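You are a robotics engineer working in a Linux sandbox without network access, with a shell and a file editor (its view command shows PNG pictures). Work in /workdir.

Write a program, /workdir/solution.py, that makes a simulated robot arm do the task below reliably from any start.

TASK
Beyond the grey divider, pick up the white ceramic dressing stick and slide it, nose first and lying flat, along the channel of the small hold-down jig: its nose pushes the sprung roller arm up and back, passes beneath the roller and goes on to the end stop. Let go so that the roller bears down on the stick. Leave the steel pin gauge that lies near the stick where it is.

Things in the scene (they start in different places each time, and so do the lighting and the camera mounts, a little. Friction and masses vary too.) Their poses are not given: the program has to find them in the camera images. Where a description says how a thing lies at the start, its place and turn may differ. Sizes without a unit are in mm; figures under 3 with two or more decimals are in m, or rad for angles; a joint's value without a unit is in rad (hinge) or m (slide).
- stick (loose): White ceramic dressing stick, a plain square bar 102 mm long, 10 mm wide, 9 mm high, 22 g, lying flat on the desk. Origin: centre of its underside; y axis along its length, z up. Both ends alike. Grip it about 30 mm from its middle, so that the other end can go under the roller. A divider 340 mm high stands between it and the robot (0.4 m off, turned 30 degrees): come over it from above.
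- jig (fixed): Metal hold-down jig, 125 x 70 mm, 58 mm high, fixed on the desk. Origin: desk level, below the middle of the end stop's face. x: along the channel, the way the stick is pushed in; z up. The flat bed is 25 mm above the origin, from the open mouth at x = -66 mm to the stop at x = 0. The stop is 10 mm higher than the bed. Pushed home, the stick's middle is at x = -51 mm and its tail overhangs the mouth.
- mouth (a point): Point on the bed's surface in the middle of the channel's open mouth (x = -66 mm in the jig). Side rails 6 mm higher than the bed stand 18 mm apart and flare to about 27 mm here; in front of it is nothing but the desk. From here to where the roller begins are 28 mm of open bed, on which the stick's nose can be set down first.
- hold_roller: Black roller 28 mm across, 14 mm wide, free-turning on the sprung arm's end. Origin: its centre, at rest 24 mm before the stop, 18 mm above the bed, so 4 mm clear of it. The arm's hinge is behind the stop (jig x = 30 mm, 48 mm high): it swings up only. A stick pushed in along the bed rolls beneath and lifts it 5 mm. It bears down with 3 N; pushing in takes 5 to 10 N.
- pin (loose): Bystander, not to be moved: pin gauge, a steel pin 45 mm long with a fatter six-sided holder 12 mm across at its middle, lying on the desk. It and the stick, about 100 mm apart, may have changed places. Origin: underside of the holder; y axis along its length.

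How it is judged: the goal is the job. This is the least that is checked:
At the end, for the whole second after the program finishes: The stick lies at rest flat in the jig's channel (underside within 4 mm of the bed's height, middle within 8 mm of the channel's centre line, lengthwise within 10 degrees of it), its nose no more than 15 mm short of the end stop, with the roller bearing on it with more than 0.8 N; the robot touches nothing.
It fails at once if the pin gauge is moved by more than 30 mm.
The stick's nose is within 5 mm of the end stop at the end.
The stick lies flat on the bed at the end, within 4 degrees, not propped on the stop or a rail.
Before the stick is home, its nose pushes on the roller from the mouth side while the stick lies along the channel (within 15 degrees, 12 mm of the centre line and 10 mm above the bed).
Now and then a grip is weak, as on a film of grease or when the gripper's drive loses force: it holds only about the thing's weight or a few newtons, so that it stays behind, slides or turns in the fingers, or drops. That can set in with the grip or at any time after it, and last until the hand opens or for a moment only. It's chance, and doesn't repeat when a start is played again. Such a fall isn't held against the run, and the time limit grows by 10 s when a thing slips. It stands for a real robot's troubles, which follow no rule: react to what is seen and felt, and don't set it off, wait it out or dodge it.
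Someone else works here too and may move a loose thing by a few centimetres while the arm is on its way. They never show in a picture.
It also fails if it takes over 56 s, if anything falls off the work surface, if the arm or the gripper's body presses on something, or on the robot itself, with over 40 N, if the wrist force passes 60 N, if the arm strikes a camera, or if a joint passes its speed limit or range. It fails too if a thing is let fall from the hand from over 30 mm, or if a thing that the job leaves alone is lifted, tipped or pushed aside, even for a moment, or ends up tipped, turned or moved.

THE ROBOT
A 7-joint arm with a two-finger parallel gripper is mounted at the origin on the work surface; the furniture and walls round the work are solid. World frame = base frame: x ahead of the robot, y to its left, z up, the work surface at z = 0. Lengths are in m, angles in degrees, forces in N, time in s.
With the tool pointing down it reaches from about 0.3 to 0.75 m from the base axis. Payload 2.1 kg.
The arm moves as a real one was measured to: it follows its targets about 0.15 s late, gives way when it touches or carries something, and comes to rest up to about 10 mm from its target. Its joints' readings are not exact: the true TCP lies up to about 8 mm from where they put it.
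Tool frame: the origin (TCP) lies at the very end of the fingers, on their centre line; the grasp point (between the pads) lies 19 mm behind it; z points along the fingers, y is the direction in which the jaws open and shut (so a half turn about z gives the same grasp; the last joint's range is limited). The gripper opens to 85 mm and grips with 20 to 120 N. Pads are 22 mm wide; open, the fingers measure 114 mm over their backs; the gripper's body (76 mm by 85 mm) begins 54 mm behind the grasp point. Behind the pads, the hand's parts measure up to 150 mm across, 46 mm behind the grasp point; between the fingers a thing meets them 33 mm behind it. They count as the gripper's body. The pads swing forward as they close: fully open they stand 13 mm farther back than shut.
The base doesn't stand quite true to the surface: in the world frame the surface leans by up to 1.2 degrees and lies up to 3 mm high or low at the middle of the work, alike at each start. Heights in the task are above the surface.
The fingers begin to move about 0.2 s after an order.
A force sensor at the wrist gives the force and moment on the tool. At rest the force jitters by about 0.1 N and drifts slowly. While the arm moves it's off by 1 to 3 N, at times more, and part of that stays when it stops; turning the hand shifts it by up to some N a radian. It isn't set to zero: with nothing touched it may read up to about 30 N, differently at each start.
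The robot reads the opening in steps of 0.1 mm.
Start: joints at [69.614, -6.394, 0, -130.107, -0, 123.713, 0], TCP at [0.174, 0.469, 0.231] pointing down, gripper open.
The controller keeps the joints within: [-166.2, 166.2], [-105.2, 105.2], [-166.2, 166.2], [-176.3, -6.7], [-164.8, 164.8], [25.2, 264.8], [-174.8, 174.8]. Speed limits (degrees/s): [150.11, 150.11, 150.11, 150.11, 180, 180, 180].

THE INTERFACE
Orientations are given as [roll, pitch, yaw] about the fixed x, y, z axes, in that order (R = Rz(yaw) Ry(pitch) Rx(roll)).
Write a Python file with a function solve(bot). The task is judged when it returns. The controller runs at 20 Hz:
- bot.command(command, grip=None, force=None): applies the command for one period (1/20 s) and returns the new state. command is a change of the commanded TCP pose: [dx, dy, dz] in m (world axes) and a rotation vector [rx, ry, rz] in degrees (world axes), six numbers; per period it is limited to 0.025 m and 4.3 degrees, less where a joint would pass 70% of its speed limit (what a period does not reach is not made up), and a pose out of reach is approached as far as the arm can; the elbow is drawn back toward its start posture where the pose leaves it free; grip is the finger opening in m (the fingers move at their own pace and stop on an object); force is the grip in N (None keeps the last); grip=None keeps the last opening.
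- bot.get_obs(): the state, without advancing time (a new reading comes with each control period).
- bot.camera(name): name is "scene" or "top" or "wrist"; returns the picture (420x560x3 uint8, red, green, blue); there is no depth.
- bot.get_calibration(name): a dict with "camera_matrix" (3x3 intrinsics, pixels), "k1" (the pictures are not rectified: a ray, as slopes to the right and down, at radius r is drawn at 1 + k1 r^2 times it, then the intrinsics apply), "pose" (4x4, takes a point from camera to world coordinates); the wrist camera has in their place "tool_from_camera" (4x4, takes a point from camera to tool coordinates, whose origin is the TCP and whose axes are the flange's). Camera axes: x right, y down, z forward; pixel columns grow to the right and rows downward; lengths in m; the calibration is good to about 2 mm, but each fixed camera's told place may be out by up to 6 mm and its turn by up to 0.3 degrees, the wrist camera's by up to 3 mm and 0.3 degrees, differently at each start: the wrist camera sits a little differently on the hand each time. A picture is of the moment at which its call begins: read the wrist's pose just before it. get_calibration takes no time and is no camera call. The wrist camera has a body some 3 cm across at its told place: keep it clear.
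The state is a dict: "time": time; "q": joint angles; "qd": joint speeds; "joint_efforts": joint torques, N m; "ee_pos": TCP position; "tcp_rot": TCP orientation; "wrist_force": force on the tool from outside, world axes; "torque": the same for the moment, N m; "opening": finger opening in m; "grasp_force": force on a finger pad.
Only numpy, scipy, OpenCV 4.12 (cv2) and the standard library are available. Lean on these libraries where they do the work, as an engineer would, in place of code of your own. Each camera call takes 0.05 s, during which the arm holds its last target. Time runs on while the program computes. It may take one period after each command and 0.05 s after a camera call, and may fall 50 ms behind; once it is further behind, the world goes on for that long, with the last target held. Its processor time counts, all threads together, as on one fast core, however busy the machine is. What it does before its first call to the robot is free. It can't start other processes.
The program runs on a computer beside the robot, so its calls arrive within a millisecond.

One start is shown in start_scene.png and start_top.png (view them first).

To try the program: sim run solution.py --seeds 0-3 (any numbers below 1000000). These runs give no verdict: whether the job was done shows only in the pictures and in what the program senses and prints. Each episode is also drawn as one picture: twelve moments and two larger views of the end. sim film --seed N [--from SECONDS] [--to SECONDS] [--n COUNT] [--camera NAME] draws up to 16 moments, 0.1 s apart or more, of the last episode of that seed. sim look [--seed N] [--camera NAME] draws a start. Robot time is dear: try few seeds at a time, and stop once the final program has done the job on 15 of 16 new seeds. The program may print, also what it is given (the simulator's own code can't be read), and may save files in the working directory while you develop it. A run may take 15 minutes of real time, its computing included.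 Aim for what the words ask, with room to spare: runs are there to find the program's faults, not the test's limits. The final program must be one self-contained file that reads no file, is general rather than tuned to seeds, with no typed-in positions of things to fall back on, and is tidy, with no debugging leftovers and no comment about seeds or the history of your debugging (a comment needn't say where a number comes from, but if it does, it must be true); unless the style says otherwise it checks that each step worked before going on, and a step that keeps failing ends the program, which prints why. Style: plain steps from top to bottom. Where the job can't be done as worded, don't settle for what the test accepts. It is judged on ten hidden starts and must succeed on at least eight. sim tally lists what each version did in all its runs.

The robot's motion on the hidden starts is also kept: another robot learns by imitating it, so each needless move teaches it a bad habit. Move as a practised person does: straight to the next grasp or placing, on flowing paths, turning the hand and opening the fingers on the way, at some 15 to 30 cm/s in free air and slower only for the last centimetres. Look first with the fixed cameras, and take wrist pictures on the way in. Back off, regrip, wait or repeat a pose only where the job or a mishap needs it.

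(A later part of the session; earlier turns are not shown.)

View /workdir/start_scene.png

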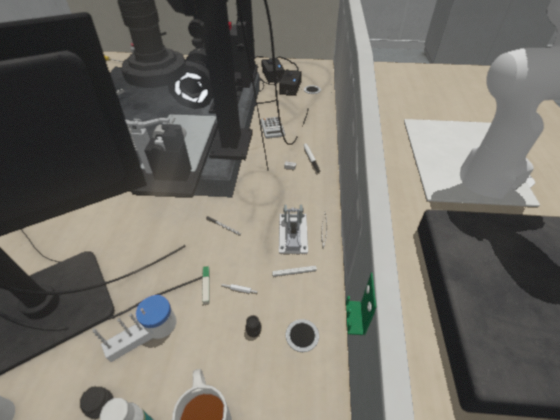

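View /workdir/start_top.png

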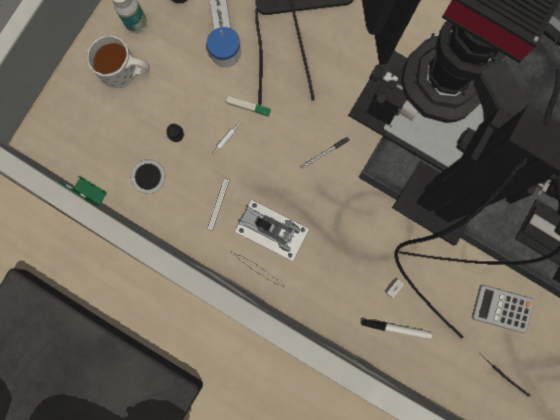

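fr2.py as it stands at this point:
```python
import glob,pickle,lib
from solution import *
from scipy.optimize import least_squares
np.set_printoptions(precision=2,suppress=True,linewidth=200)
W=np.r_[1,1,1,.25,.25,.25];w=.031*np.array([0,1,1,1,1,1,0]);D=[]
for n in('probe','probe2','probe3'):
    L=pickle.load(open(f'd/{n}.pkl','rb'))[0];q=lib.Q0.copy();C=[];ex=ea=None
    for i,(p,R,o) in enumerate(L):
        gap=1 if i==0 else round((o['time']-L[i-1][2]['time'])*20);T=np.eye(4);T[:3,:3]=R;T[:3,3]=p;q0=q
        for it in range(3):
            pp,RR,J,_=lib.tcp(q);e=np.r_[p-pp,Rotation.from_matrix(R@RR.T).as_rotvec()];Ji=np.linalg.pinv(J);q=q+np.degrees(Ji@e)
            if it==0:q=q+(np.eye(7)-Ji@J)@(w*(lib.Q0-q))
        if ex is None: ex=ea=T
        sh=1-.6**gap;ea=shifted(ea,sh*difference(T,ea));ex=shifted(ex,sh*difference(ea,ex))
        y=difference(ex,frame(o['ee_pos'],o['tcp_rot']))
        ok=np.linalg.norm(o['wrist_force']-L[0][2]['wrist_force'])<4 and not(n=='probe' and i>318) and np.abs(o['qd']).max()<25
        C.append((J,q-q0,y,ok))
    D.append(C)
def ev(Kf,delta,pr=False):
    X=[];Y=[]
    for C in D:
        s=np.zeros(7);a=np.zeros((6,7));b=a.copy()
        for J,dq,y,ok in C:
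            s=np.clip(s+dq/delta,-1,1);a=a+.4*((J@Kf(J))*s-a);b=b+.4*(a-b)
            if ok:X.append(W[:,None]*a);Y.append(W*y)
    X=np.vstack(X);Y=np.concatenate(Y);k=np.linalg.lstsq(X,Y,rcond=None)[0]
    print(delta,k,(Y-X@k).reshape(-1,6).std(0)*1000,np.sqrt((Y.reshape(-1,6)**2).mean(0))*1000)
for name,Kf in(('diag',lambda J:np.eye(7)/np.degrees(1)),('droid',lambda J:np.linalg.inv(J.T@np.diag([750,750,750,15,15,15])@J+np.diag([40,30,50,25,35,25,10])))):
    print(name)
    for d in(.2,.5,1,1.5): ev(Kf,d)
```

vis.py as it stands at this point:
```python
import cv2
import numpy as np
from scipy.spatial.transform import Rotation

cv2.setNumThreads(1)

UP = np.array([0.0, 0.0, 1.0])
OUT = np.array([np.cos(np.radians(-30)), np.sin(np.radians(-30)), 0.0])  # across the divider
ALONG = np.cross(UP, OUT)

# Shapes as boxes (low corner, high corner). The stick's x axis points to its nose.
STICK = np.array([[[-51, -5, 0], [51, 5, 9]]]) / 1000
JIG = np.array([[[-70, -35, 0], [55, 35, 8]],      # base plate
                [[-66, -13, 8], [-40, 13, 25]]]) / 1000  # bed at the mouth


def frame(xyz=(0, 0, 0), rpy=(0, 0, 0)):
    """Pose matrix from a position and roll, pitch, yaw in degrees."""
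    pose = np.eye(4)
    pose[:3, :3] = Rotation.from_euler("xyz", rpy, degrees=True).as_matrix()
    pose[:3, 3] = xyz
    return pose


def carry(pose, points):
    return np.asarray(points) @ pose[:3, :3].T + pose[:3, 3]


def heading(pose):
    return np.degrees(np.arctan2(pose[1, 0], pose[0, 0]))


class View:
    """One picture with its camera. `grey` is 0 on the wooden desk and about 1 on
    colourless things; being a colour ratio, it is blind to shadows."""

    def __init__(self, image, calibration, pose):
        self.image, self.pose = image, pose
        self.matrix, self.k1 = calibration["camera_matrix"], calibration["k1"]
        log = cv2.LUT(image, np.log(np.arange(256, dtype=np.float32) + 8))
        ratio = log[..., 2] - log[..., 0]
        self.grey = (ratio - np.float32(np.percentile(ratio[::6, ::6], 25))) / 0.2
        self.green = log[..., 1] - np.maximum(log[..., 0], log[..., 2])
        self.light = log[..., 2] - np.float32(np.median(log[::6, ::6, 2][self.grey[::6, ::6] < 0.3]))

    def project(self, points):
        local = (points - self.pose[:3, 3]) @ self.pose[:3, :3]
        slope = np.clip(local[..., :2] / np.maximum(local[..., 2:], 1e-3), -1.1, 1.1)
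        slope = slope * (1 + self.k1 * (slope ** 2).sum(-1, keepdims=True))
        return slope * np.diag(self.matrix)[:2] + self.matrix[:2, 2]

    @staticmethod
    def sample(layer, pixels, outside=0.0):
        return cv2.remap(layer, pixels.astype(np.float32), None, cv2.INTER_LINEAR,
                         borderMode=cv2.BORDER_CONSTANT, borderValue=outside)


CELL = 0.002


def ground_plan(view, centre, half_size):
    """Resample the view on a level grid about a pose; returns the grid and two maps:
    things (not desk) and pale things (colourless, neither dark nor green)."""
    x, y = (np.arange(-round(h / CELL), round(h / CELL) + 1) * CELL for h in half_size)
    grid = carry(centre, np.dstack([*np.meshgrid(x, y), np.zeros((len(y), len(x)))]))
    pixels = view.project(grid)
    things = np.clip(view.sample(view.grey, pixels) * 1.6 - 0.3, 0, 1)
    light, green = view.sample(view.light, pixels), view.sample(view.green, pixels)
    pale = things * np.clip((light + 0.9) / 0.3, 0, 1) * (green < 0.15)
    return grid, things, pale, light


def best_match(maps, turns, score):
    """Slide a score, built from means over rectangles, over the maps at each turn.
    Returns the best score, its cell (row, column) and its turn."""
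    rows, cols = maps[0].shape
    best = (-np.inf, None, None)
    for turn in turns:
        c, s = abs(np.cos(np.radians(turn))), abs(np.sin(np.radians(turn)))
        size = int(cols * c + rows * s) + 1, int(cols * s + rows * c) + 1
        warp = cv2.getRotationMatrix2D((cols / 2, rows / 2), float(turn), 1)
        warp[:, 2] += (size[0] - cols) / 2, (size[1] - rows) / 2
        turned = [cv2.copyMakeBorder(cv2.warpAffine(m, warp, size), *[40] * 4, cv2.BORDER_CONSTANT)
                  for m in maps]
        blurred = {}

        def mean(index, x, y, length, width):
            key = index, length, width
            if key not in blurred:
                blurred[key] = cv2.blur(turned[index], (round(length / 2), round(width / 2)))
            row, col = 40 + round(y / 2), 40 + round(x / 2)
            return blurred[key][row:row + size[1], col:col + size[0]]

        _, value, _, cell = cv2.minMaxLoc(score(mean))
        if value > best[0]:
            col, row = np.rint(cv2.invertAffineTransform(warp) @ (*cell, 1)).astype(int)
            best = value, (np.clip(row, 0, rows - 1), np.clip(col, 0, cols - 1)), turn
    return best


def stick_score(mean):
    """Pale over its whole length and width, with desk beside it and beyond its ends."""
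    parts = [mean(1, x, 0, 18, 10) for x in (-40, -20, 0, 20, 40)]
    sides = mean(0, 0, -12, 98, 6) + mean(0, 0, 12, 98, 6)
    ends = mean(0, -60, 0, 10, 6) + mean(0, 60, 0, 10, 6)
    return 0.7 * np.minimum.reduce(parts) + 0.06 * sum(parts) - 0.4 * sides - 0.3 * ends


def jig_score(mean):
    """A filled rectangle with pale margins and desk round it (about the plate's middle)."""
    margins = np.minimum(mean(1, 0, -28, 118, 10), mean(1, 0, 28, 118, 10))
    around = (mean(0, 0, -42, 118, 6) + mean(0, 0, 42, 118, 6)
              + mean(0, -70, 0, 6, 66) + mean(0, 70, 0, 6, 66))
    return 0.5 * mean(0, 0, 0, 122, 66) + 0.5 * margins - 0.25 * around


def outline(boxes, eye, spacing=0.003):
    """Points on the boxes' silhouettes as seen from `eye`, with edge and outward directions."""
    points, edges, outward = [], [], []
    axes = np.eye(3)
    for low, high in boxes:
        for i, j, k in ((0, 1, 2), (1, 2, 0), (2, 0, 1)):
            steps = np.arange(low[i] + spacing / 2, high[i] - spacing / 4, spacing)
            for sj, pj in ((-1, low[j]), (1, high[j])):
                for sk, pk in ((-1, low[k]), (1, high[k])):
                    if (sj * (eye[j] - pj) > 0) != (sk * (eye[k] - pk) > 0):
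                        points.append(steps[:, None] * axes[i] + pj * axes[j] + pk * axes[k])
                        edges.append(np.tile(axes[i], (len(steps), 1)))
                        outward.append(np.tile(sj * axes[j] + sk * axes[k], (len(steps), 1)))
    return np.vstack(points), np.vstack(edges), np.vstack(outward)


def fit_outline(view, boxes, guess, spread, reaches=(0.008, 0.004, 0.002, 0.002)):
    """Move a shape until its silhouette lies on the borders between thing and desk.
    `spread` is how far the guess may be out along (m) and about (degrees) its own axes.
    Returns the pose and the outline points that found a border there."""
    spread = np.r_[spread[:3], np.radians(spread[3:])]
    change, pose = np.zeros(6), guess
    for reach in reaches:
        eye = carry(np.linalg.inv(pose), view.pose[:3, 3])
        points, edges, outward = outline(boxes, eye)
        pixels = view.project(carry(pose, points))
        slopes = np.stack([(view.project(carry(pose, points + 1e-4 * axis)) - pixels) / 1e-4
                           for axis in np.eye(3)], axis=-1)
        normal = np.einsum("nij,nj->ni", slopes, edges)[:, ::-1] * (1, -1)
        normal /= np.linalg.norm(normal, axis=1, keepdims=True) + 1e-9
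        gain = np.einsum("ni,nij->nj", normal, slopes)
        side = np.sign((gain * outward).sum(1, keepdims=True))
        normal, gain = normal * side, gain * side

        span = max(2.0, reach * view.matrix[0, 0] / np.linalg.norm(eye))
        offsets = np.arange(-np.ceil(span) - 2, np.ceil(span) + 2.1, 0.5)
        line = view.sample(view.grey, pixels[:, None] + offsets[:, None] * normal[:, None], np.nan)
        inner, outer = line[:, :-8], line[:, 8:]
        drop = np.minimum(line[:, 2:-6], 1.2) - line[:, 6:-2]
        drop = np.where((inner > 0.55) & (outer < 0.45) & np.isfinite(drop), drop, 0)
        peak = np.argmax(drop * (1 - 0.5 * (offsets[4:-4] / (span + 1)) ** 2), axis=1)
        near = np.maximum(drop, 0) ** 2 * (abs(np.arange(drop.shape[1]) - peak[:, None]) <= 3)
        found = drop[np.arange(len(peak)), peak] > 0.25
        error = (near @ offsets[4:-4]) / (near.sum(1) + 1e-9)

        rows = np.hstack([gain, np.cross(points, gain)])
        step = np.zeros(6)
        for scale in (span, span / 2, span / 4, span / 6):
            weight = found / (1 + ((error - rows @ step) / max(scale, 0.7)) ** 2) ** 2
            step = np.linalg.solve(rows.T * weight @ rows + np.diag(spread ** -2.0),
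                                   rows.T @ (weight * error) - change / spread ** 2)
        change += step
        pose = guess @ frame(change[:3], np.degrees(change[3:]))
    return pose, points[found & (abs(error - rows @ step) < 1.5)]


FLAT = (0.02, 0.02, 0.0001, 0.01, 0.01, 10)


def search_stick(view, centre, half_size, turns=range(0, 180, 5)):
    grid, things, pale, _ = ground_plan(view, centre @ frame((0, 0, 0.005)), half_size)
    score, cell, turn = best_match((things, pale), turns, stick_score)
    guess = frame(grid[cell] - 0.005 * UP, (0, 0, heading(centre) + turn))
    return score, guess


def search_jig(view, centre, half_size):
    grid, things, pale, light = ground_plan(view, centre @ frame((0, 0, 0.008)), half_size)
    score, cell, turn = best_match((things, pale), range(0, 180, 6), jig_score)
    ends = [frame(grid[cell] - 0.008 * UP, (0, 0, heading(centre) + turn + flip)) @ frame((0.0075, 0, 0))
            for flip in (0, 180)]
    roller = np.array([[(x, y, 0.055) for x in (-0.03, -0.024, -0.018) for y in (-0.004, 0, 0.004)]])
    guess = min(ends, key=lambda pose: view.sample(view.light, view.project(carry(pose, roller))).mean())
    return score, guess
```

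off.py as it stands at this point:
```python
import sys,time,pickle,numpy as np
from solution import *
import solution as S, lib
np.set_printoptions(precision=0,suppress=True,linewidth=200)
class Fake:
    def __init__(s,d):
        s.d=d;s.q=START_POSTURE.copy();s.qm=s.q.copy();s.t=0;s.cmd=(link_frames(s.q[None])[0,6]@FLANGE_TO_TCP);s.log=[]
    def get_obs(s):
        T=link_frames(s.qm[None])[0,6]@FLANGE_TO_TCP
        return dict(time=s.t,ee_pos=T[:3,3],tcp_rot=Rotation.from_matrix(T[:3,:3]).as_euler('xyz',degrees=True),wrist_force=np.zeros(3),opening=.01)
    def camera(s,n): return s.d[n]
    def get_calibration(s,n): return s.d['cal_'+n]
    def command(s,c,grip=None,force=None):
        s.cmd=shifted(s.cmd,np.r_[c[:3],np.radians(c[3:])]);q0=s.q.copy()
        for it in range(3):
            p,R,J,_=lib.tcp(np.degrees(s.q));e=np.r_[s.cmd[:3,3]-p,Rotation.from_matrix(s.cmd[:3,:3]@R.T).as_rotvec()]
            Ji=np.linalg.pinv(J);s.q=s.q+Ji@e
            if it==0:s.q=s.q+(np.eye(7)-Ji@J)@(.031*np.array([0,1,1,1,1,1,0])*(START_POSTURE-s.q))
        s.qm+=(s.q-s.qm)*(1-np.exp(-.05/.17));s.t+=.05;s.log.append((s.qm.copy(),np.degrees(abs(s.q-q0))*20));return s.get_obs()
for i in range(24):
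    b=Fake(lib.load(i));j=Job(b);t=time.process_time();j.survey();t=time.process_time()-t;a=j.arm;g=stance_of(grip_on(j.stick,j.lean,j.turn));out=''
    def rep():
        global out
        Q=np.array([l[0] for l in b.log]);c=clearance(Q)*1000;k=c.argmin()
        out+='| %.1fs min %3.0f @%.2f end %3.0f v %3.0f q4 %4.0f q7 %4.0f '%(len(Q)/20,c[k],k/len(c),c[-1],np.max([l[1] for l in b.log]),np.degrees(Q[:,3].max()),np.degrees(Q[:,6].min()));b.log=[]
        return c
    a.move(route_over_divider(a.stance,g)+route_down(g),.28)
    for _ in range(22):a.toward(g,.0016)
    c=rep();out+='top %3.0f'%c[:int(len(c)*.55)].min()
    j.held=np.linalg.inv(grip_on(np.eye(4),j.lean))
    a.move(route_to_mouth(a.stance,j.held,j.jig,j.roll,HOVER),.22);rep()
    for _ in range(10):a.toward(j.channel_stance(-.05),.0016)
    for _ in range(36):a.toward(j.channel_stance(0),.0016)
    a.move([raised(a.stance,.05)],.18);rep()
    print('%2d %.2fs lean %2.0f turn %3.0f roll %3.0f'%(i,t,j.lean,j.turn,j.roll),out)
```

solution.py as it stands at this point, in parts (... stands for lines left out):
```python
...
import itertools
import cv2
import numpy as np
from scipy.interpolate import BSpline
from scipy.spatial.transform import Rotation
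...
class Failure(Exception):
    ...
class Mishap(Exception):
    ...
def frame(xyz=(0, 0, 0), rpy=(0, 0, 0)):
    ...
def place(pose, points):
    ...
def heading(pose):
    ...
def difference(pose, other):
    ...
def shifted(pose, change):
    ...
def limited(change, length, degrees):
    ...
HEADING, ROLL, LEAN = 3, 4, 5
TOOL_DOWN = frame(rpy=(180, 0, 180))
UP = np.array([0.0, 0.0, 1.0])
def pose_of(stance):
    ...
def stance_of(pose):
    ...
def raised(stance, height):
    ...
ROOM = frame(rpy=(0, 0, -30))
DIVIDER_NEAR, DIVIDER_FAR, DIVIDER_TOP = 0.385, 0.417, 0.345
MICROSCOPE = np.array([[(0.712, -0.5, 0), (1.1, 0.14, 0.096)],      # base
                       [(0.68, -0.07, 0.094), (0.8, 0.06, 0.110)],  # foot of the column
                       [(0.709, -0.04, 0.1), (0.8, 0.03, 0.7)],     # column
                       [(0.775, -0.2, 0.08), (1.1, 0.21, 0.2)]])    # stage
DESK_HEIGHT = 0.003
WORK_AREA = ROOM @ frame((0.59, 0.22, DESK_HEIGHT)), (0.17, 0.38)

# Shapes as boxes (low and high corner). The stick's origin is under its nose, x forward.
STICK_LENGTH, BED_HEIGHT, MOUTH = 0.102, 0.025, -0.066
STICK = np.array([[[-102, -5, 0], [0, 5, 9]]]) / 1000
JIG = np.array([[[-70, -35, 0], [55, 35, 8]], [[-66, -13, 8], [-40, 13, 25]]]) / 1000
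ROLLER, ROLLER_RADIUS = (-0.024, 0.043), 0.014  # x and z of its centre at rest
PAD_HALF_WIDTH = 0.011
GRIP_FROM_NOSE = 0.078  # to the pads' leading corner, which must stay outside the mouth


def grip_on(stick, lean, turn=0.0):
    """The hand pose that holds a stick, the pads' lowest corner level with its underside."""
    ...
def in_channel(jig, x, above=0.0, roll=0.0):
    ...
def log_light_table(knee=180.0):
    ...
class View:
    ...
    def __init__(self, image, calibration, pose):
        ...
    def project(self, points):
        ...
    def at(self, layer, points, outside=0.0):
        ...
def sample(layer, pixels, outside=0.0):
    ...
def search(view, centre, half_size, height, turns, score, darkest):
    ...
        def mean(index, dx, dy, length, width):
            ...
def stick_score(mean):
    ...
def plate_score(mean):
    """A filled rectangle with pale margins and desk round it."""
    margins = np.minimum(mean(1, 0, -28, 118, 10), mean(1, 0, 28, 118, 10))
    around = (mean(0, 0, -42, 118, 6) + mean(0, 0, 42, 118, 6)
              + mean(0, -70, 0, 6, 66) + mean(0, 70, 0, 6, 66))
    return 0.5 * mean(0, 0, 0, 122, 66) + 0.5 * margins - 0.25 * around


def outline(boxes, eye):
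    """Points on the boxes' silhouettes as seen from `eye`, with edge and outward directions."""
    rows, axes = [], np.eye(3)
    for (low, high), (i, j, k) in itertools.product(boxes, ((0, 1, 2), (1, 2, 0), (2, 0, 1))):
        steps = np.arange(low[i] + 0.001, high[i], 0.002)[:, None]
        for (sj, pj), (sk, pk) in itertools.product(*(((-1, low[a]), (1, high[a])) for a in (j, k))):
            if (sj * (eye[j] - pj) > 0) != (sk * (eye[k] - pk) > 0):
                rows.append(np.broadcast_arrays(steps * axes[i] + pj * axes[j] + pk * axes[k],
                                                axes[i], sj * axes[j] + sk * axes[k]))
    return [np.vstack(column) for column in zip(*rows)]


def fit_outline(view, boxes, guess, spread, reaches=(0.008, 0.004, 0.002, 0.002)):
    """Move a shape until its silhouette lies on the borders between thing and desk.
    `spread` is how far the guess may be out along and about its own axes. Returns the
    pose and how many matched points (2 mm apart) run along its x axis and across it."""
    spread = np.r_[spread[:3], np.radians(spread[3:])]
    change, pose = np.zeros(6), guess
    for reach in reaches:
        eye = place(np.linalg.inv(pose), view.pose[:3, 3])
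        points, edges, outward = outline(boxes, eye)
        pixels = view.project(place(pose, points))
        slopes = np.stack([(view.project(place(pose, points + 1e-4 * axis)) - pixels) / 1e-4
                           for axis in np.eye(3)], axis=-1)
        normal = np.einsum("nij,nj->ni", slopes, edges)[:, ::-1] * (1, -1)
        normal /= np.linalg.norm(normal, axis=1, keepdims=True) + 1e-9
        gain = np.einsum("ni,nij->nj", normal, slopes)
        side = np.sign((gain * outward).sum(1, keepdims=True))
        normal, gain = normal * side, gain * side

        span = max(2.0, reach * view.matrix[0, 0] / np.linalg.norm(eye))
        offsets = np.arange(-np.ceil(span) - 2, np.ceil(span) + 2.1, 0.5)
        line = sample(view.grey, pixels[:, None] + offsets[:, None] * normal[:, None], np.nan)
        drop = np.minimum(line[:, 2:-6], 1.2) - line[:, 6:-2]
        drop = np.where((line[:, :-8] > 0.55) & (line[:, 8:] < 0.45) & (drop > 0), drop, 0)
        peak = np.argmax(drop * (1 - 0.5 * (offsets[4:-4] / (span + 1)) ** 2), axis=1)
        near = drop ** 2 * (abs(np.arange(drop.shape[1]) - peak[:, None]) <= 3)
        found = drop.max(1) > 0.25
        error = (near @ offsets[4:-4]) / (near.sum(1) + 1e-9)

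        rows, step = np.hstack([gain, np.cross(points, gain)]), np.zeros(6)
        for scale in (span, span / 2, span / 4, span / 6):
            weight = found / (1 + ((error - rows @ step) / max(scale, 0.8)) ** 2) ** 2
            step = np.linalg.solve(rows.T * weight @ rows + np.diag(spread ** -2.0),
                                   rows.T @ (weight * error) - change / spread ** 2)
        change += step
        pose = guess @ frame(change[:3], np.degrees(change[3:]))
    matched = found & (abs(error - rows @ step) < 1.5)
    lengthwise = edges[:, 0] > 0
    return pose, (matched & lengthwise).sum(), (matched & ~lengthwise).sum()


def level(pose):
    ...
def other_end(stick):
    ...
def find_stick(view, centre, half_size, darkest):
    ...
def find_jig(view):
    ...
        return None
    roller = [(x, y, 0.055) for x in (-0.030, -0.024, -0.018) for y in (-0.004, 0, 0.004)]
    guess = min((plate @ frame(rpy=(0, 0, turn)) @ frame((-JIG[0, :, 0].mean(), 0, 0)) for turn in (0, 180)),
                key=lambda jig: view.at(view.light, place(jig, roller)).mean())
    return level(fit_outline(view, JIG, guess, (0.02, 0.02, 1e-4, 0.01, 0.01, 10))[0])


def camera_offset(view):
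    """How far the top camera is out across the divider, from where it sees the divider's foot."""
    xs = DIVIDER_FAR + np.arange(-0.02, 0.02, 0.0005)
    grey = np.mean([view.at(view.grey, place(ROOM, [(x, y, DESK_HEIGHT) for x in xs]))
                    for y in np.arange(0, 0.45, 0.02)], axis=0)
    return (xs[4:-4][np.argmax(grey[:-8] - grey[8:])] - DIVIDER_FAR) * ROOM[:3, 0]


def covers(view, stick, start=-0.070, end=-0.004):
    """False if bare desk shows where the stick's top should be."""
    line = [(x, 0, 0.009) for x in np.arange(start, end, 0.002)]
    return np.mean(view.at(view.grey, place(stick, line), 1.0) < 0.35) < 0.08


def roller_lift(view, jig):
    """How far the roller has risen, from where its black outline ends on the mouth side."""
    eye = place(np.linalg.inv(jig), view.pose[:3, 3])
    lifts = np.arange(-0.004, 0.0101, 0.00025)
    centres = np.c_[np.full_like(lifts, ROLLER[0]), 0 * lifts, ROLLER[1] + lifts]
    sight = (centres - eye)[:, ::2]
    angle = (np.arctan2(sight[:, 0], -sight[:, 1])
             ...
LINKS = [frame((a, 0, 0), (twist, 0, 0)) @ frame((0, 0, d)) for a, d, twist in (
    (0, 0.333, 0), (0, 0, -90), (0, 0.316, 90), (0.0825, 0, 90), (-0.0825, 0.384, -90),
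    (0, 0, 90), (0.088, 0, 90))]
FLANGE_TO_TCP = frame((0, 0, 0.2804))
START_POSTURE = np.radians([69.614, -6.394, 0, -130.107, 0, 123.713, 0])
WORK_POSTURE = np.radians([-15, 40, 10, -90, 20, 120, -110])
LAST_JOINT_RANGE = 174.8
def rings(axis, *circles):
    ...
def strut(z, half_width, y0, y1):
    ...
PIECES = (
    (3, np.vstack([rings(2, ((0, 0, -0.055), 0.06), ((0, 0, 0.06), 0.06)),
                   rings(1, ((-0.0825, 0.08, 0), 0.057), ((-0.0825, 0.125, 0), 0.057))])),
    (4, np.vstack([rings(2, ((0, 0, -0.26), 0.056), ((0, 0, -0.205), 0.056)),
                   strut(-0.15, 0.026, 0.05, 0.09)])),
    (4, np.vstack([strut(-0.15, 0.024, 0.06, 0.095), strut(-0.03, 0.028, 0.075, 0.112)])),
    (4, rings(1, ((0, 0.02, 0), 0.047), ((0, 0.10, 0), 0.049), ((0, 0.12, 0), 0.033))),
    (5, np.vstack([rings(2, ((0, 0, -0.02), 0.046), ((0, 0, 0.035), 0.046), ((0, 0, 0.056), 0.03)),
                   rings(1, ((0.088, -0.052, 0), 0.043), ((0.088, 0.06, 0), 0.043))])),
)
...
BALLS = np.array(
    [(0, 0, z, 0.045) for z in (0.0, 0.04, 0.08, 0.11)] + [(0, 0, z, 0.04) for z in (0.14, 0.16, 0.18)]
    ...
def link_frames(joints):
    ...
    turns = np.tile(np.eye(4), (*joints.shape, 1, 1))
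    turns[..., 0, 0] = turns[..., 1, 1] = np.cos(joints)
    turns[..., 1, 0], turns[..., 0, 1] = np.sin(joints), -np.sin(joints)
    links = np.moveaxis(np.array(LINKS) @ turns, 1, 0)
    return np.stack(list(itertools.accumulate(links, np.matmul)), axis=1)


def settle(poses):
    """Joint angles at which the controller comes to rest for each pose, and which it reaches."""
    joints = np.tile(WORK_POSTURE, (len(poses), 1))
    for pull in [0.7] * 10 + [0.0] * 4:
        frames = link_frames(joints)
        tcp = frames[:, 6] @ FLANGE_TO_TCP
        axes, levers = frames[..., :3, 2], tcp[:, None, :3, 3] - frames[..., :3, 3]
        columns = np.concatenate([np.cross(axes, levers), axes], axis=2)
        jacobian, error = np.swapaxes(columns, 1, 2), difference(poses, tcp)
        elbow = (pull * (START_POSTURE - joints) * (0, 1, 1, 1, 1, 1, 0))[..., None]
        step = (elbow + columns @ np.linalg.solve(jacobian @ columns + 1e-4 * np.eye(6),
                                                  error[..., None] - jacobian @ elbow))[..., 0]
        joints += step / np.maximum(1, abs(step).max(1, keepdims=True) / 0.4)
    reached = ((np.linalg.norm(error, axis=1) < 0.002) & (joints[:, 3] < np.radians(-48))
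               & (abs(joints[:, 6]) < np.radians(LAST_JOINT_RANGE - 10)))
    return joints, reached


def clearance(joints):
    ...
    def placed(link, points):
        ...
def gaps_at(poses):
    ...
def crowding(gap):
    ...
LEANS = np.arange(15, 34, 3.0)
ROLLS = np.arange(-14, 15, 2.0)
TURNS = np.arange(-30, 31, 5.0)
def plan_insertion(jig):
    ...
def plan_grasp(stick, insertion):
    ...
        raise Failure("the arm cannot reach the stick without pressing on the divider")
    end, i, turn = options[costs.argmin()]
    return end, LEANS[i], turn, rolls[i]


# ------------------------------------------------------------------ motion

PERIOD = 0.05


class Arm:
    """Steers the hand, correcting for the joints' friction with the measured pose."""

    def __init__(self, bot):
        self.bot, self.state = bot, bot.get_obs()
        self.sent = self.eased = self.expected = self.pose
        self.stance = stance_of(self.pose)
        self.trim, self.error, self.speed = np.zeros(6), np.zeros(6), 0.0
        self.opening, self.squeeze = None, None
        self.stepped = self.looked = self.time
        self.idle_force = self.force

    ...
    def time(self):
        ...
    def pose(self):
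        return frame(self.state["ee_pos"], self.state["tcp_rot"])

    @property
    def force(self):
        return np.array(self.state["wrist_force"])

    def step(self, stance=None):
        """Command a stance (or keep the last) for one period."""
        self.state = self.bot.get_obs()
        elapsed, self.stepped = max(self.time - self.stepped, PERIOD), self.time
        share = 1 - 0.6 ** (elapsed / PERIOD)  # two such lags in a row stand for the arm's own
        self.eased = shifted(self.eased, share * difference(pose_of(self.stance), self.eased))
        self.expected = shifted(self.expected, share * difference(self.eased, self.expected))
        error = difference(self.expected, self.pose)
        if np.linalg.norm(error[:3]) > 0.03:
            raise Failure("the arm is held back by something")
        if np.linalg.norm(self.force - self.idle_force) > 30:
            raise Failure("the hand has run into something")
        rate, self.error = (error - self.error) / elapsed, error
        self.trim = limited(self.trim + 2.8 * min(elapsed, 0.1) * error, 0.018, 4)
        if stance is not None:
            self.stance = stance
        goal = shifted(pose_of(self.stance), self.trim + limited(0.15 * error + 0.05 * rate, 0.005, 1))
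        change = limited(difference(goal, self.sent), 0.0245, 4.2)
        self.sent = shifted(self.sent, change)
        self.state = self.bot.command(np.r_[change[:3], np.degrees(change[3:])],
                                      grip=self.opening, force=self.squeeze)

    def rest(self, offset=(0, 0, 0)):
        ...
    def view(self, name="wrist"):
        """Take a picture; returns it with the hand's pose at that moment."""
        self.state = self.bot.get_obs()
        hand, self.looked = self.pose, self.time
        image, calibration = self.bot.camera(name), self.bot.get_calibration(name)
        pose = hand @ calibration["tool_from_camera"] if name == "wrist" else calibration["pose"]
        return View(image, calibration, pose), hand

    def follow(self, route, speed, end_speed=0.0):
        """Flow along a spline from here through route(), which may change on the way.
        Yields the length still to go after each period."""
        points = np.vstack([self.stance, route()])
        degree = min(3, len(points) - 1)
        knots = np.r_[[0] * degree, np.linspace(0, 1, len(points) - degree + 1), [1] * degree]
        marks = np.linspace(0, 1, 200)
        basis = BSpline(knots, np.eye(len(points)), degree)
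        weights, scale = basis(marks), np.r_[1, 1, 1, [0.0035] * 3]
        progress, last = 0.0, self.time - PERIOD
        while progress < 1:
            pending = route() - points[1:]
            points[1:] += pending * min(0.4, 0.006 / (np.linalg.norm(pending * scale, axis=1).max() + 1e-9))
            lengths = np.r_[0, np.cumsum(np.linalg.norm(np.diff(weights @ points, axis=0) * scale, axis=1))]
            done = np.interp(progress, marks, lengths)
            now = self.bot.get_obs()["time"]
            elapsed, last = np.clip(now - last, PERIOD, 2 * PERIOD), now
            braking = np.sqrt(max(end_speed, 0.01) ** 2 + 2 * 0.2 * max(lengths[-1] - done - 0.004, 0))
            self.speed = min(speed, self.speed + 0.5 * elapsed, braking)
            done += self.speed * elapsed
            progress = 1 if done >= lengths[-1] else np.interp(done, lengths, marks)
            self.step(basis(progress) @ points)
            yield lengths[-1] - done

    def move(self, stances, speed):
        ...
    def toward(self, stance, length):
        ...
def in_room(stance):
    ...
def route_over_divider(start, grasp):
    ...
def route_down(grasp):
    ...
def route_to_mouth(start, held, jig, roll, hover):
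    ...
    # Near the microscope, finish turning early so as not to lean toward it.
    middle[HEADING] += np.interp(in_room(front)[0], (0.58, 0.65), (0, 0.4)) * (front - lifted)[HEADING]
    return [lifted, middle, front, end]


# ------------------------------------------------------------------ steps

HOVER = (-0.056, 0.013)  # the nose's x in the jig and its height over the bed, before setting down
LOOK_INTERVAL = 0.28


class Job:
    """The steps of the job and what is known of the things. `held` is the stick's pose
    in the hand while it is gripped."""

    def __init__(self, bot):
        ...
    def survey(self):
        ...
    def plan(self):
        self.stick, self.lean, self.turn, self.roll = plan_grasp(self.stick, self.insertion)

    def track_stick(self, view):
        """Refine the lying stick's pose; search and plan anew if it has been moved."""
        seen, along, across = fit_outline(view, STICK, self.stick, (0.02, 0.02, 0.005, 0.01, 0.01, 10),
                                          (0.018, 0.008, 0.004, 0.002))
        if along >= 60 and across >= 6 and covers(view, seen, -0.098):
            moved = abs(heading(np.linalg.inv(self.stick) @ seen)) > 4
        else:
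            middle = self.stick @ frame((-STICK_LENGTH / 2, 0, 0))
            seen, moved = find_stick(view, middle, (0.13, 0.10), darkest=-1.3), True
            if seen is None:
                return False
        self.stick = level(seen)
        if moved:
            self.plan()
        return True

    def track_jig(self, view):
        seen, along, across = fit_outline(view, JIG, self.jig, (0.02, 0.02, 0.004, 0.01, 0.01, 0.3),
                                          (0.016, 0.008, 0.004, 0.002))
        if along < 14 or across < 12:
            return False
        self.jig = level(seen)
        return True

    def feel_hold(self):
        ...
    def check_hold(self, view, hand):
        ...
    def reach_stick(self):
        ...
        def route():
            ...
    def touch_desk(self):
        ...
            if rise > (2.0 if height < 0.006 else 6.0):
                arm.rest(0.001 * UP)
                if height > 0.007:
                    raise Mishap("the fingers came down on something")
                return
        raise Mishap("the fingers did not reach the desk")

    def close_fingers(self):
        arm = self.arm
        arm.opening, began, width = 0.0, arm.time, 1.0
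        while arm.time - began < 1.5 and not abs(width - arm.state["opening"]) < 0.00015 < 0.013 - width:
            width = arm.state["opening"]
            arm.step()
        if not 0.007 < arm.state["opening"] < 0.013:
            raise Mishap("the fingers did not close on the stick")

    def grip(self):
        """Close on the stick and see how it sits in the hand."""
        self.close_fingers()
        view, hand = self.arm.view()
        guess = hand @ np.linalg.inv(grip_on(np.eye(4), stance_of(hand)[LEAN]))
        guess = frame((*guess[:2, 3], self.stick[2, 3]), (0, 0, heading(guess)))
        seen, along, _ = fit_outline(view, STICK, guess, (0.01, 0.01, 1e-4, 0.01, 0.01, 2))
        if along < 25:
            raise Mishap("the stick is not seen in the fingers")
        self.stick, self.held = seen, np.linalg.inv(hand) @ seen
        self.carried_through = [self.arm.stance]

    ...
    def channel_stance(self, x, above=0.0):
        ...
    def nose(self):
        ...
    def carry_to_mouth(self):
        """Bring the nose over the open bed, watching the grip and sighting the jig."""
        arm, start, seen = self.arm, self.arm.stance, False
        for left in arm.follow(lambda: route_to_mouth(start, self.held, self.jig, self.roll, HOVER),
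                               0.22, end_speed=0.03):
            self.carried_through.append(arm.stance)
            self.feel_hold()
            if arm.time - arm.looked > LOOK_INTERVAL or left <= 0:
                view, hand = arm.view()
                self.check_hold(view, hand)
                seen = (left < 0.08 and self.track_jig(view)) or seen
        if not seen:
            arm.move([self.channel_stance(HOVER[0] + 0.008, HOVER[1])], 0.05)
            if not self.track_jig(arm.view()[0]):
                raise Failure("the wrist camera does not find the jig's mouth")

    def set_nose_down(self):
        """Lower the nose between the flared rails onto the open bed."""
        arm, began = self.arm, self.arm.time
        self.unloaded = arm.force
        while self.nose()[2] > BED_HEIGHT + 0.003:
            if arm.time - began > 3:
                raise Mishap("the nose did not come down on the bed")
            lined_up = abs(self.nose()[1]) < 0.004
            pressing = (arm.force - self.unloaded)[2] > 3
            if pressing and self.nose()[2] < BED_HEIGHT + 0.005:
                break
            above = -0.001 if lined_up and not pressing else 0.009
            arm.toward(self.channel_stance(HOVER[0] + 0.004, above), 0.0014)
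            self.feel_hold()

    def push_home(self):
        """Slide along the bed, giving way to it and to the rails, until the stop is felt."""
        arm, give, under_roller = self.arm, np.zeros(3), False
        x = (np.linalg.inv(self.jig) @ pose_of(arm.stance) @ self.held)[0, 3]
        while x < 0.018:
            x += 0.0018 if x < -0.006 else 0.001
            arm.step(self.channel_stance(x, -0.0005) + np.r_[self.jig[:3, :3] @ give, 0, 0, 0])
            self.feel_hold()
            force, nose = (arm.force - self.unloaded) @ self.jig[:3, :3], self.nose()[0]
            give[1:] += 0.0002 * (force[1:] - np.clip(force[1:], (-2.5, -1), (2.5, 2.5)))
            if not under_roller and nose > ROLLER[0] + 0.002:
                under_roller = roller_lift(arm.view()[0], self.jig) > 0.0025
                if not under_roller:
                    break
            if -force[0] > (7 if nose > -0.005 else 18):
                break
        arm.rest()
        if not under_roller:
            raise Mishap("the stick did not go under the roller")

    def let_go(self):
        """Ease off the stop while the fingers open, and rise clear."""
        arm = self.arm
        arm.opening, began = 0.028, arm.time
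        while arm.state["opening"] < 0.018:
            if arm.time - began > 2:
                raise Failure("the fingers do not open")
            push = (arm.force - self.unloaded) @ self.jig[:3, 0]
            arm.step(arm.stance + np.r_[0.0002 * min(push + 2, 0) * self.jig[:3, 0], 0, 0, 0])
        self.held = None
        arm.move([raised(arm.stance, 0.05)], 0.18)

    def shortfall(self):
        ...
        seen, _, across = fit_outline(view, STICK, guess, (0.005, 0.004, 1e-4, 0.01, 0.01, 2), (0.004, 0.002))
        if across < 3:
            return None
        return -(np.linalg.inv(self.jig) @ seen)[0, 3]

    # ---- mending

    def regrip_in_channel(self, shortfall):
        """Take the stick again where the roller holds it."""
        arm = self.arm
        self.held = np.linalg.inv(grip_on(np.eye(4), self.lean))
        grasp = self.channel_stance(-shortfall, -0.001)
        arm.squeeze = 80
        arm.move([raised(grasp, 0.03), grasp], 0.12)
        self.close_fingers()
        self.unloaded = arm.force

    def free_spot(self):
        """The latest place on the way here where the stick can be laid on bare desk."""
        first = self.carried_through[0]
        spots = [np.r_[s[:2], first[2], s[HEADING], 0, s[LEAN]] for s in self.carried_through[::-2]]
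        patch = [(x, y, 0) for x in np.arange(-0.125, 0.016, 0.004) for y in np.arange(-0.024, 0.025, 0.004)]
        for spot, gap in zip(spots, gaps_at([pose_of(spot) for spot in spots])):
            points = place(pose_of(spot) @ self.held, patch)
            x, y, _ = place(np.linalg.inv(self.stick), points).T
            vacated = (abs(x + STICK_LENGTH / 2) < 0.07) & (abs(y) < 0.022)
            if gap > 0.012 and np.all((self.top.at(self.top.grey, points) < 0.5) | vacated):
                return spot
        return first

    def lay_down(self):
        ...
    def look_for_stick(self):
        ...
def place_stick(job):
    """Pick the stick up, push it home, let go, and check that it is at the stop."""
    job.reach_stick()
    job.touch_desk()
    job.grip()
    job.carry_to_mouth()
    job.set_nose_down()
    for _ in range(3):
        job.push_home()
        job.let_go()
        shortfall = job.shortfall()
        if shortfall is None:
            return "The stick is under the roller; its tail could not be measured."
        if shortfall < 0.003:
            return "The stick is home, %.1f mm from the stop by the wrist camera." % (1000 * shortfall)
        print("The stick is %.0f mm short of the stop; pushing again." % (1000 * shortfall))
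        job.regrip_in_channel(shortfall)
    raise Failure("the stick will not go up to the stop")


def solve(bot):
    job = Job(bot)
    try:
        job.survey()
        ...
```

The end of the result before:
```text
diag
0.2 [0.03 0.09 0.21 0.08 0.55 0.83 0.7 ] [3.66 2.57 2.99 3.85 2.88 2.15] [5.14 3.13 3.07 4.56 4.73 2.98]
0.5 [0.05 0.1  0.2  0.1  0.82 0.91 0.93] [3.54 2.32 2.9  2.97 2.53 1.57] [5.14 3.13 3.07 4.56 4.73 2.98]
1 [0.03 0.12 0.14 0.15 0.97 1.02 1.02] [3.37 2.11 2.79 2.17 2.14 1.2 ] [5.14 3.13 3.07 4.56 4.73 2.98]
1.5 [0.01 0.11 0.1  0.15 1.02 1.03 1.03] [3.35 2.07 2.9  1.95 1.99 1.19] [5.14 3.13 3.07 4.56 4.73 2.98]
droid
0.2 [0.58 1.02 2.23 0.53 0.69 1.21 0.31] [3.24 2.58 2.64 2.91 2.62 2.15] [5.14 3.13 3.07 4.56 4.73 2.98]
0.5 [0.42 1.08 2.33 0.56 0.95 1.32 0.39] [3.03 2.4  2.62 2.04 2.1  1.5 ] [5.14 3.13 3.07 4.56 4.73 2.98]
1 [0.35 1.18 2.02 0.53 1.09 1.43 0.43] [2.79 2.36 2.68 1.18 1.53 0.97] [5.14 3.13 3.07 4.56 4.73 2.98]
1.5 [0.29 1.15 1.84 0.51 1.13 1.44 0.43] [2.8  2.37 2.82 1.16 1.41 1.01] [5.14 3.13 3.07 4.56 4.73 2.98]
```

```bash
cd /workdir; sed -i 's/max()<25/max()<7/; s/for d in(.2,.5,1,1.5)/for d in(.5,1,np.array([.4,.35,.5,.35,1.1,1.4,1.1]),np.array([.7,.6,.8,.7,1.2,1.6,1.2]))/' fr2.py; python3 fr2.py
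```

```text
diag
0.5 [0.11 0.11 0.24 0.08 0.8  0.92 0.86] [2.88 2.22 2.45 2.91 2.55 1.48] [5.19 2.7  2.72 4.09 4.53 2.41]
1 [0.1  0.14 0.19 0.14 0.98 1.07 1.  ] [2.66 1.95 2.29 2.02 1.99 0.97] [5.19 2.7  2.72 4.09 4.53 2.41]
[0.4  0.35 0.5  0.35 1.1  1.4  1.1 ] [0.06 0.12 0.15 0.13 1.   1.06 0.99] [2.59 1.81 2.43 1.99 1.72 0.92] [5.19 2.7  2.72 4.09 4.53 2.41]
[0.7 0.6 0.8 0.7 1.2 1.6 1.2] [0.07 0.13 0.17 0.16 1.01 1.09 1.  ] [2.56 1.83 2.37 1.9  1.69 0.89] [5.19 2.7  2.72 4.09 4.53 2.41]
droid
0.5 [0.55 1.07 2.46 0.54 0.85 1.26 0.33] [2.32 2.04 2.08 1.82 2.18 1.36] [5.19 2.7  2.72 4.09 4.53 2.41]
1 [0.48 1.16 2.07 0.48 0.99 1.43 0.37] [2.11 1.95 2.16 1.01 1.4  0.69] [5.19 2.7  2.72 4.09 4.53 2.41]
[0.4  0.35 0.5  0.35 1.1  1.4  1.1 ] [0.49 1.01 1.95 0.48 1.03 1.46 0.38] [2.13 1.97 2.29 0.91 1.2  0.66] [5.19 2.7  2.72 4.09 4.53 2.41]
[0.7 0.6 0.8 0.7 1.2 1.6 1.2] [0.49 1.1  2.   0.47 1.02 1.45 0.37] [2.09 1.93 2.25 0.86 1.12 0.66] [5.19 2.7  2.72 4.09 4.53 2.41]
```

```bash
cd /workdir; python3 - <<'E'
s=open('solution.py').read()
def rep(a,b):
    global s
    assert s.count(a)==1,(s.count(a),a); s=s.replace(a,b)
def between(a,b,new):
    global s
    i=s.index(a); j=s.index(b,i) if b else len(s); s=s[:i]+new+s[j:]
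rep("JIG = np.array([[[-70, -35, 0], [55, 35, 8]], [[-66, -13, 8], [-40, 13, 25]]]) / 1000\n",
"""JIG = np.array([[[-70, -35, 0], [55, 35, 8]],          # base plate
                [[-66, -16, 8], [-20, 16, 25]],        # bed
                [[-66.5, 13, 25], [-60, 18, 31]],      # rails' flared ends
                [[-66.5, -18, 25], [-60, -13, 31]]]) / 1000
""")
between("def outline(","def fit_outline",'''def outline(boxes, eye):
    """Points on the silhouette of the boxes as seen from `eye`, with edge and outward directions."""
    rows, axes = [], np.eye(3)
    for box, (i, j, k) in itertools.product(range(len(boxes)), ((0, 1, 2), (1, 2, 0), (2, 0, 1))):
        low, high = boxes[box]
        steps = np.arange(low[i] + 0.001, high[i], 0.002)[:, None]
        for (sj, pj), (sk, pk) in itertools.product(*(((-1, low[a]), (1, high[a])) for a in (j, k))):
            if (sj * (eye[j] - pj) > 0) != (sk * (eye[k] - pk) > 0):
                rows.append(np.broadcast_arrays(steps * axes[i] + pj * axes[j] + pk * axes[k],
                                                axes[i], sj * axes[j] + sk * axes[k], box))
    points, edges, outward, owner = (np.vstack(column) for column in zip(*rows))
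    crossings = (boxes - eye) / (points - eye + 1e-9)[:, None, None]
    overlaps = crossings.min(2).max(2) < crossings.max(2).min(2)
    alone = ~(overlaps & (owner[:, :1] != np.arange(len(boxes)))).any(1)
    return points[alone], edges[alone], outward[alone]


''')
between("def camera_offset","def covers",'''def camera_offset(view):
    """How far the top camera is out, from where it sees the divider's foot and the side
    of the microscope's base."""
    shifts = np.arange(-0.02, 0.02, 0.0005)

    def border(points, inward):
        grey = np.mean([view.at(view.grey, place(ROOM, point - np.outer(shifts, inward)))
                        for point in points], axis=0)
        return -shifts[4:-4][np.argmax(grey[:-8] - grey[8:])] * (ROOM[:3, :3] @ inward)

    foot = [(DIVIDER_FAR, y, DESK_HEIGHT) for y in np.arange(0, 0.45, 0.02)]
    side = [(x, MICROSCOPE[0, 1, 1], 0.05) for x in np.arange(0.73, 0.785, 0.005)]
    return border(foot, (-1, 0, 0)) + border(side, (0, -1, 0))


''')
# jacobian shared
rep('''def settle(poses):''','''def tcp_and_jacobian(joints):
    frames = link_frames(joints)
    tcp = frames[:, 6] @ FLANGE_TO_TCP
    axes, levers = frames[..., :3, 2], tcp[:, None, :3, 3] - frames[..., :3, 3]
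    return tcp, np.swapaxes(np.concatenate([np.cross(axes, levers), axes], axis=2), 1, 2)


def joint_step(joints, jacobian, change, pull):
    """The controller's joint step for a change of pose; its elbow is pulled toward the start."""
    elbow = (pull * (START_POSTURE - joints) * (0, 1, 1, 1, 1, 1, 0))[..., None]
    columns = np.swapaxes(jacobian, 1, 2)
    return (elbow + columns @ np.linalg.solve(jacobian @ columns + 1e-4 * np.eye(6),
                                              change[..., None] - jacobian @ elbow))[..., 0]


def settle(poses):''')
between("        frames = link_frames(joints)\n        tcp = frames","        joints += step",'''        tcp, jacobian = tcp_and_jacobian(joints)
        error = difference(poses, tcp)
        step = joint_step(joints, jacobian, error, pull)
''')
rep("PERIOD = 0.05\n","""PERIOD = 0.05
ELBOW_PULL = 0.031  # per period
# The arm as springs at the hand and at the joints, with dry friction (N m) in each joint.
HAND_STIFFNESS = np.diag([750, 750, 750, 15, 15, 15])
JOINT_STIFFNESS = np.diag([40, 30, 50, 25, 35, 25, 10])
FRICTION = np.array([0.45, 1.0, 1.7, 0.45, 0.9, 1.3, 0.35])
""")
rep("        self.opening, self.squeeze = None, None\n","        self.drag = np.zeros(7)\n        self.opening, self.squeeze = None, None\n")
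rep('''    def step(self, stance=None):''','''    def friction_lead(self, change):
        """How far ahead to aim so that the joints' friction does not hold the hand back."""
        joints = np.radians(self.state["q"])[None]
        jacobian = tcp_and_jacobian(joints)[1]
        travel = joint_step(joints, jacobian, change[None], ELBOW_PULL)[0]
        self.drag = np.clip(self.drag + np.degrees(travel) / 0.6, -1, 1)
        stiffness = jacobian[0].T @ HAND_STIFFNESS @ jacobian[0] + JOINT_STIFFNESS
        return jacobian[0] @ np.linalg.solve(stiffness, FRICTION * self.drag)

    def step(self, stance=None):''')
between("        if stance is not None:\n","        change = limited(difference(goal",'''        before, self.stance = self.stance, self.stance if stance is None else stance
        lead = self.friction_lead(difference(pose_of(self.stance), pose_of(before)))
        goal = shifted(pose_of(self.stance), lead + self.trim + limited(0.15 * error + 0.05 * rate, 0.005, 1))
''')
rep("error, 0.018, 4)","error, 0.015, 3)")
rep("max(end_speed, 0.01)","end_speed");rep("def follow(self, route, speed, end_speed=0.0)","def follow(self, route, speed, end_speed=0.02)")
rep('''HOVER = (-0.056, 0.013)  # the nose's x in the jig and its height over the bed, before setting down
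''','''HOVER_HEIGHT = 0.013
''')
rep('''        self.stick, self.lean, self.turn, self.roll = plan_grasp(self.stick, self.insertion)
''','''        self.stick, self.lean, self.turn, self.roll = plan_grasp(self.stick, self.insertion)
        self.planned_for = self.stick
        # Where the nose is set down: farther in with a small lean, or the camera would miss the jig.
        self.entry = np.interp(self.lean, (15, 24), (-0.050, -0.056))
''')
rep('''            moved = abs(heading(np.linalg.inv(self.stick) @ seen)) > 4
''','''            change = np.linalg.inv(self.planned_for) @ seen
            moved = abs(heading(change)) > 4 or np.linalg.norm(change[:2, 3]) > 0.018
''')
rep("if along < 14 or across < 12:","if along < 10 or across < 10:")
rep("""        for left in arm.follow(lambda: route_to_mouth(start, self.held, self.jig, self.roll, HOVER),
                               0.22, end_speed=0.03):""","""        hover = self.entry, HOVER_HEIGHT
        for left in arm.follow(lambda: route_to_mouth(start, self.held, self.jig, self.roll, hover),
                               0.22, end_speed=0.03):""")
rep("self.channel_stance(HOVER[0] + 0.008, HOVER[1])","self.channel_stance(self.entry + 0.005, HOVER_HEIGHT)")
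rep("self.channel_stance(HOVER[0] + 0.004, above)","self.channel_stance(self.entry + 0.002, above)")
between("    def push_home","    def let_go",'''    def push_home(self, under_roller=False):
        """Slide along the bed, giving way to it and to the rails, until the stop is felt."""
        arm, give = self.arm, np.zeros(3)
        x = (np.linalg.inv(self.jig) @ pose_of(arm.stance) @ self.held)[0, 3]
        while x < 0.018:
            x += 0.0018 if x < -0.006 else 0.001
            arm.step(self.channel_stance(x, -0.0005) + np.r_[self.jig[:3, :3] @ give, 0, 0, 0])
            force, nose = (arm.force - self.unloaded) @ self.jig[:3, :3], self.nose()[0]
            give[1:] += 0.0002 * (force[1:] - np.clip(force[1:], (-2.5, -1), (2.5, 2.5)))
            if not under_roller:
                self.feel_hold()
                if nose > ROLLER[0] + 0.002:
                    under_roller = roller_lift(arm.view()[0], self.jig) > 0.0025
                    if not under_roller:
                        break
            if -force[0] > (7 if nose > -0.005 else 18):
                break
        arm.rest()
        if not under_roller:
            raise Mishap("the stick did not go under the roller")

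''')
between("    def regrip_in_channel","    def free_spot",'''    def regrip_in_channel(self, shortfall):
        """Take the stick again where the roller holds it; False if that fails."""
        arm, (rolls, costs) = self.arm, self.insertion
        self.lean, self.roll = LEANS[costs.argmin()], rolls[costs.argmin()]
        self.held = np.linalg.inv(grip_on(np.eye(4), self.lean))
        grasp = self.channel_stance(-shortfall)
        arm.move([raised(grasp, 0.035), raised(grasp, 0.016)], 0.1)
        self.unloaded, began = arm.force, arm.time
        while arm.state["ee_pos"][2] > grasp[2] + 0.002:
            if (arm.force - self.unloaded)[2] > 3 or arm.time - began > 3:
                return False
            lined_up = np.linalg.norm(arm.state["ee_pos"][:2] - grasp[:2]) < 0.004
            arm.toward(grasp if lined_up else arm.stance, 0.0013)
        return self.close_fingers()

''')
between("    def close_fingers","        view, hand = self.arm.view()\n        guess = hand",'''    def close_fingers(self):
        """Close, and say whether the fingers stopped at the stick's width."""
        arm = self.arm
        arm.opening, began = 0.0, arm.time
        while arm.time - began < 1.5:
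            width = arm.state["opening"]
            arm.step()
            if width < 0.013 and width - arm.state["opening"] < 0.00015:
                break
        return 0.007 < arm.state["opening"] < 0.013

    def grip(self):
        """Close on the stick and see how it sits in the hand."""
        if not self.close_fingers():
            raise Mishap("the fingers did not close on the stick")
''')
between("    for _ in range(3):\n        job.push_home()","def solve",'''    job.push_home()
    for _ in range(3):
        job.let_go()
        shortfall = job.shortfall()
        if shortfall is None:
            return "The stick is under the roller; its tail could not be measured."
        if shortfall < 0.0035:
            return "The stick is home, %.1f mm from the stop by the wrist camera." % (1000 * shortfall)
        print("The stick is %.0f mm short of the stop; pushing again." % (1000 * shortfall))
        if job.regrip_in_channel(shortfall):
            job.push_home(under_roller=True)
    job.let_go()
    raise Failure("the stick will not go up to the stop")


''')
open('solution.py','w').write(s)
E
sed -i 's/,HOVER),.22)/,(j.entry,.013)),.22)/; s/wrist_force=np.zeros(3),/wrist_force=np.zeros(3),q=np.degrees(s.qm),/' off.py
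cat > refit.py <<'E'
import glob,pickle,lib
from solution import *
np.set_printoptions(precision=1,suppress=True,linewidth=200)
O=[]
for i in range(24):
    d=lib.load(i);O.append(camera_offset(View(d['top'],d['cal_top'],d['cal_top']['pose']))@ROOM[:3,:3]*1000)
print(np.mean(O,0),np.std(O,0),np.abs(O).max(0))
for f in sorted(glob.glob('d/run_*')):
    r=pickle.load(open(f,'rb'));J=r['jig'];print(f)
    for k,boxes,guess,res,vp in r['fits']:
        n,o,im,cal=r['pics'][k]
        if len(boxes)==1 or n!='wrist' or o['ee_pos'][2]>.1:continue
        v=View(im,cal,vp);out=[]
        for d in((0,0,0),(.008,0,0),(-.008,.006,.003),(.005,-.008,-.003)):
            p,al,ac=fit_outline(v,JIG,J@frame(d),(0.02,0.02,0.004,0.01,0.01,0.3),(0.016,0.008,0.004,0.002));out.append('%s %2d %2d'%((np.linalg.inv(J)@p)[:3,3]*1000,al,ac))
        if al+ac>8:print('  %.1f'%o['time'],' | '.join(out))
E
python3 refit.py
```

```text
[ 0.4 -0.   0. ] [3.3 4.1 0. ] [6.  7.5 0. ]
d/run_17545461.pkl
  7.5 [ 0.1  0.1 -1.8]  8 19 | [ 0.1  0.1 -1.8]  8 19 | [ 0.3  0.2 -1.2]  8 19 | [-0.2 -0.  -2.7]  8 19
  7.8 [ 0.8 -0.4  2.3]  6 28 | [ 0.8 -0.4  2.2]  6 28 | [ 0.8 -0.4  2.4]  6 28 | [-1.7 -1.1 -5.8]  6 23
  8.1 [-0.2 -0.9  0.9] 19 29 | [-0.2 -0.9  0.9] 19 29 | [-0.2 -0.9  0.9] 19 29 | [-0.2 -0.9  0.8] 19 29
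  8.2 [-0.2 -1.   0.8] 23 22 | [-0.2 -1.   0.8] 23 22 | [-0.2 -1.   0.8] 23 22 | [-0.2 -1.   0.8] 23 22
  12.2 [ 0.  -0.1  0.1] 70 32 | [ 0.  -0.1  0.1] 70 32 | [ 0.1 -0.1  0.1] 70 32 | [ 0.  -0.1  0.1] 70 32
d/run_17830629.pkl
  8.0 [-0.8 -0.6  0.6] 12 30 | [-0.8 -0.6  0.6] 12 30 | [-0.8 -0.6  0.7] 12 30 | [-0.8 -0.6  0.6] 12 30
  8.2 [-1.  -0.5  0.5] 27 21 | [-1.  -0.5  0.5] 27 21 | [-1.  -0.5  0.5] 27 21 | [-1.  -0.5  0.4] 27 21
  12.8 [ 0.  -0.   0.1] 70 31 | [ 0.  -0.   0.1] 70 31 | [ 0.  -0.   0.1] 70 31 | [ 0. -0.  0.] 70 31
d/run_18095753.pkl
  8.4 [-2.1 -1.9  2.3]  3 36 | [-2.1 -1.9  2.3]  3 36 | [-4.9  3.5 -3.8]  2 18 | [-3.  -1.4  0.3]  3 35
  8.7 [-3.  -1.8  1.5] 17 33 | [-3.  -1.8  1.5] 17 33 | [-3.  -1.8  1.5] 17 33 | [-3.  -1.8  1.4] 17 33
  8.8 [-3.  -1.9  1.6] 21 30 | [-3.1 -1.9  1.6] 21 30 | [-3.  -1.9  1.6] 21 30 | [-3.1 -1.9  1.6] 21 30
  17.9 [-2.5 -0.   0. ]  0 27 | [-2.5 -0.1  0.1]  0 27 | [-2.2 10.4  3. ]  0 21 | [-2.8  0.2 -2.9]  0 28
  18.2 [-2.5 -1.7  3.5] 10 34 | [-2.5 -1.7  3.5] 10 34 | [-2.5 -1.7  3.6] 10 34 | [-2.5 -1.7  3.4] 10 34
  18.3 [-2.6 -1.7  3.6] 14 35 | [-2.6 -1.7  3.6] 14 35 | [-2.6 -1.7  3.6] 14 35 | [-2.6 -1.6  3.5] 14 35
  22.3 [-1.7 -1.2  2.7] 75 28 | [-1.7 -1.2  2.7] 75 28 | [-1.7 -1.2  2.7] 75 28 | [-1.7 -1.2  2.7] 75 28
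  25.7 [-1.6 -1.2  2.9] 73 28 | [-1.6 -1.2  2.9] 73 28 | [-1.6 -1.2  2.9] 73 28 | [-1.6 -1.2  2.8] 73 28
d/run_18198548.pkl
  8.2 [ 0.1 -1.   1.2] 14 32 | [ 0.1 -1.   1.2] 14 32 | [ 0.1 -1.1  1.2] 14 32 | [ 0.  -1.   1.1] 14 32
  8.3 [-0.1 -0.9  1.1] 20 34 | [-0.1 -0.9  1.1] 20 34 | [-0.1 -0.9  1.1] 20 34 | [-0.1 -0.9  1. ] 20 34
  12.8 [-0.  0.  0.] 67 38 | [-0.  0.  0.] 67 38 | [-0.  0.  0.] 67 38 | [-0.  0.  0.] 67 38
d/run_18198833.pkl
  8.5 [-0.1 -0.7  1. ]  6 34 | [-0.1 -0.7  1. ]  6 34 | [ 0.4 -1.9  2.3]  4 21 | [-0.2 -0.7  0.9]  6 34
  8.7 [-0.5 -1.   1. ] 22 29 | [-0.5 -1.   1. ] 22 29 | [-0.5 -1.   1. ] 22 29 | [-0.5 -1.   1. ] 22 29
  18.4 [ 0.1 -0.6  2.1]  4 34 | [ 1.  -1.8  4.5]  3 32 | [ 0.4 -1.3  3. ]  3 23 | [-1.3 -5.3 -1.5]  0 14
  18.6 [-0.4 -0.5  1.2] 15 28 | [-0.4 -0.5  1.2] 15 28 | [-0.4 -0.5  1.2] 15 28 | [-0.4 -0.5  1.2] 14 28
  19.1 [-0.5 -0.5  0.8] 21 21 | [-0.5 -0.5  0.8] 21 21 | [-0.5 -0.5  0.9] 21 21 | [-0.5 -0.5  0.8] 21 21
  23.0 [ 0. -0.  0.] 63 31 | [ 0. -0.  0.] 63 31 | [ 0. -0.  0.] 63 31 | [ 0. -0. -0.] 63 31
d/run_18198960.pkl
  11.9 [ 0.7 -0.7  5.6]  4 33 | [ 0.7 -0.7  5.6]  4 33 | [ 0.7 -0.7  5.7]  4 34 | [ 0.6 -0.7  5.4]  4 33
  12.1 [-0.9 -0.4  0.8] 19 24 | [-0.9 -0.4  0.8] 19 25 | [-0.9 -0.4  0.9] 19 25 | [-0.9 -0.4  0.8] 19 25
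  16.6 [-0. -0.  0.] 62 37 | [-0. -0.  0.] 62 37 | [-0. -0.  0.] 62 37 | [-0.1 -0.   0. ] 62 37
d/run_18199212.pkl
  7.0 [-0.9 -1.5 -0.5] 19 31 | [-0.9 -1.4 -0.3] 19 31 | [-0.9 -1.5 -0.4] 19 31 | [-1.  -1.7 -0.7] 19 32
  7.3 [-0.4 -0.5  0.8]  8 33 | [-0.4 -0.5  0.8]  8 33 | [-0.4 -0.5  1. ]  8 33 | [-0.5 -0.5  0.6]  7 33
  7.6 [-0.5 -0.4  0.8] 16 28 | [-0.5 -0.4  0.8] 16 28 | [-0.5 -0.4  0.9] 16 29 | [-0.6 -0.4  0.8] 16 28
  7.7 [-0.7 -0.4  0.7] 24 23 | [-0.7 -0.4  0.7] 24 23 | [-0.7 -0.4  0.7] 24 23 | [-0.7 -0.4  0.7] 24 23
  11.9 [-0. -0. -0.] 67 31 | [-0. -0.  0.] 67 31 | [-0. -0.  0.] 67 31 | [-0. -0. -0.] 67 31
```

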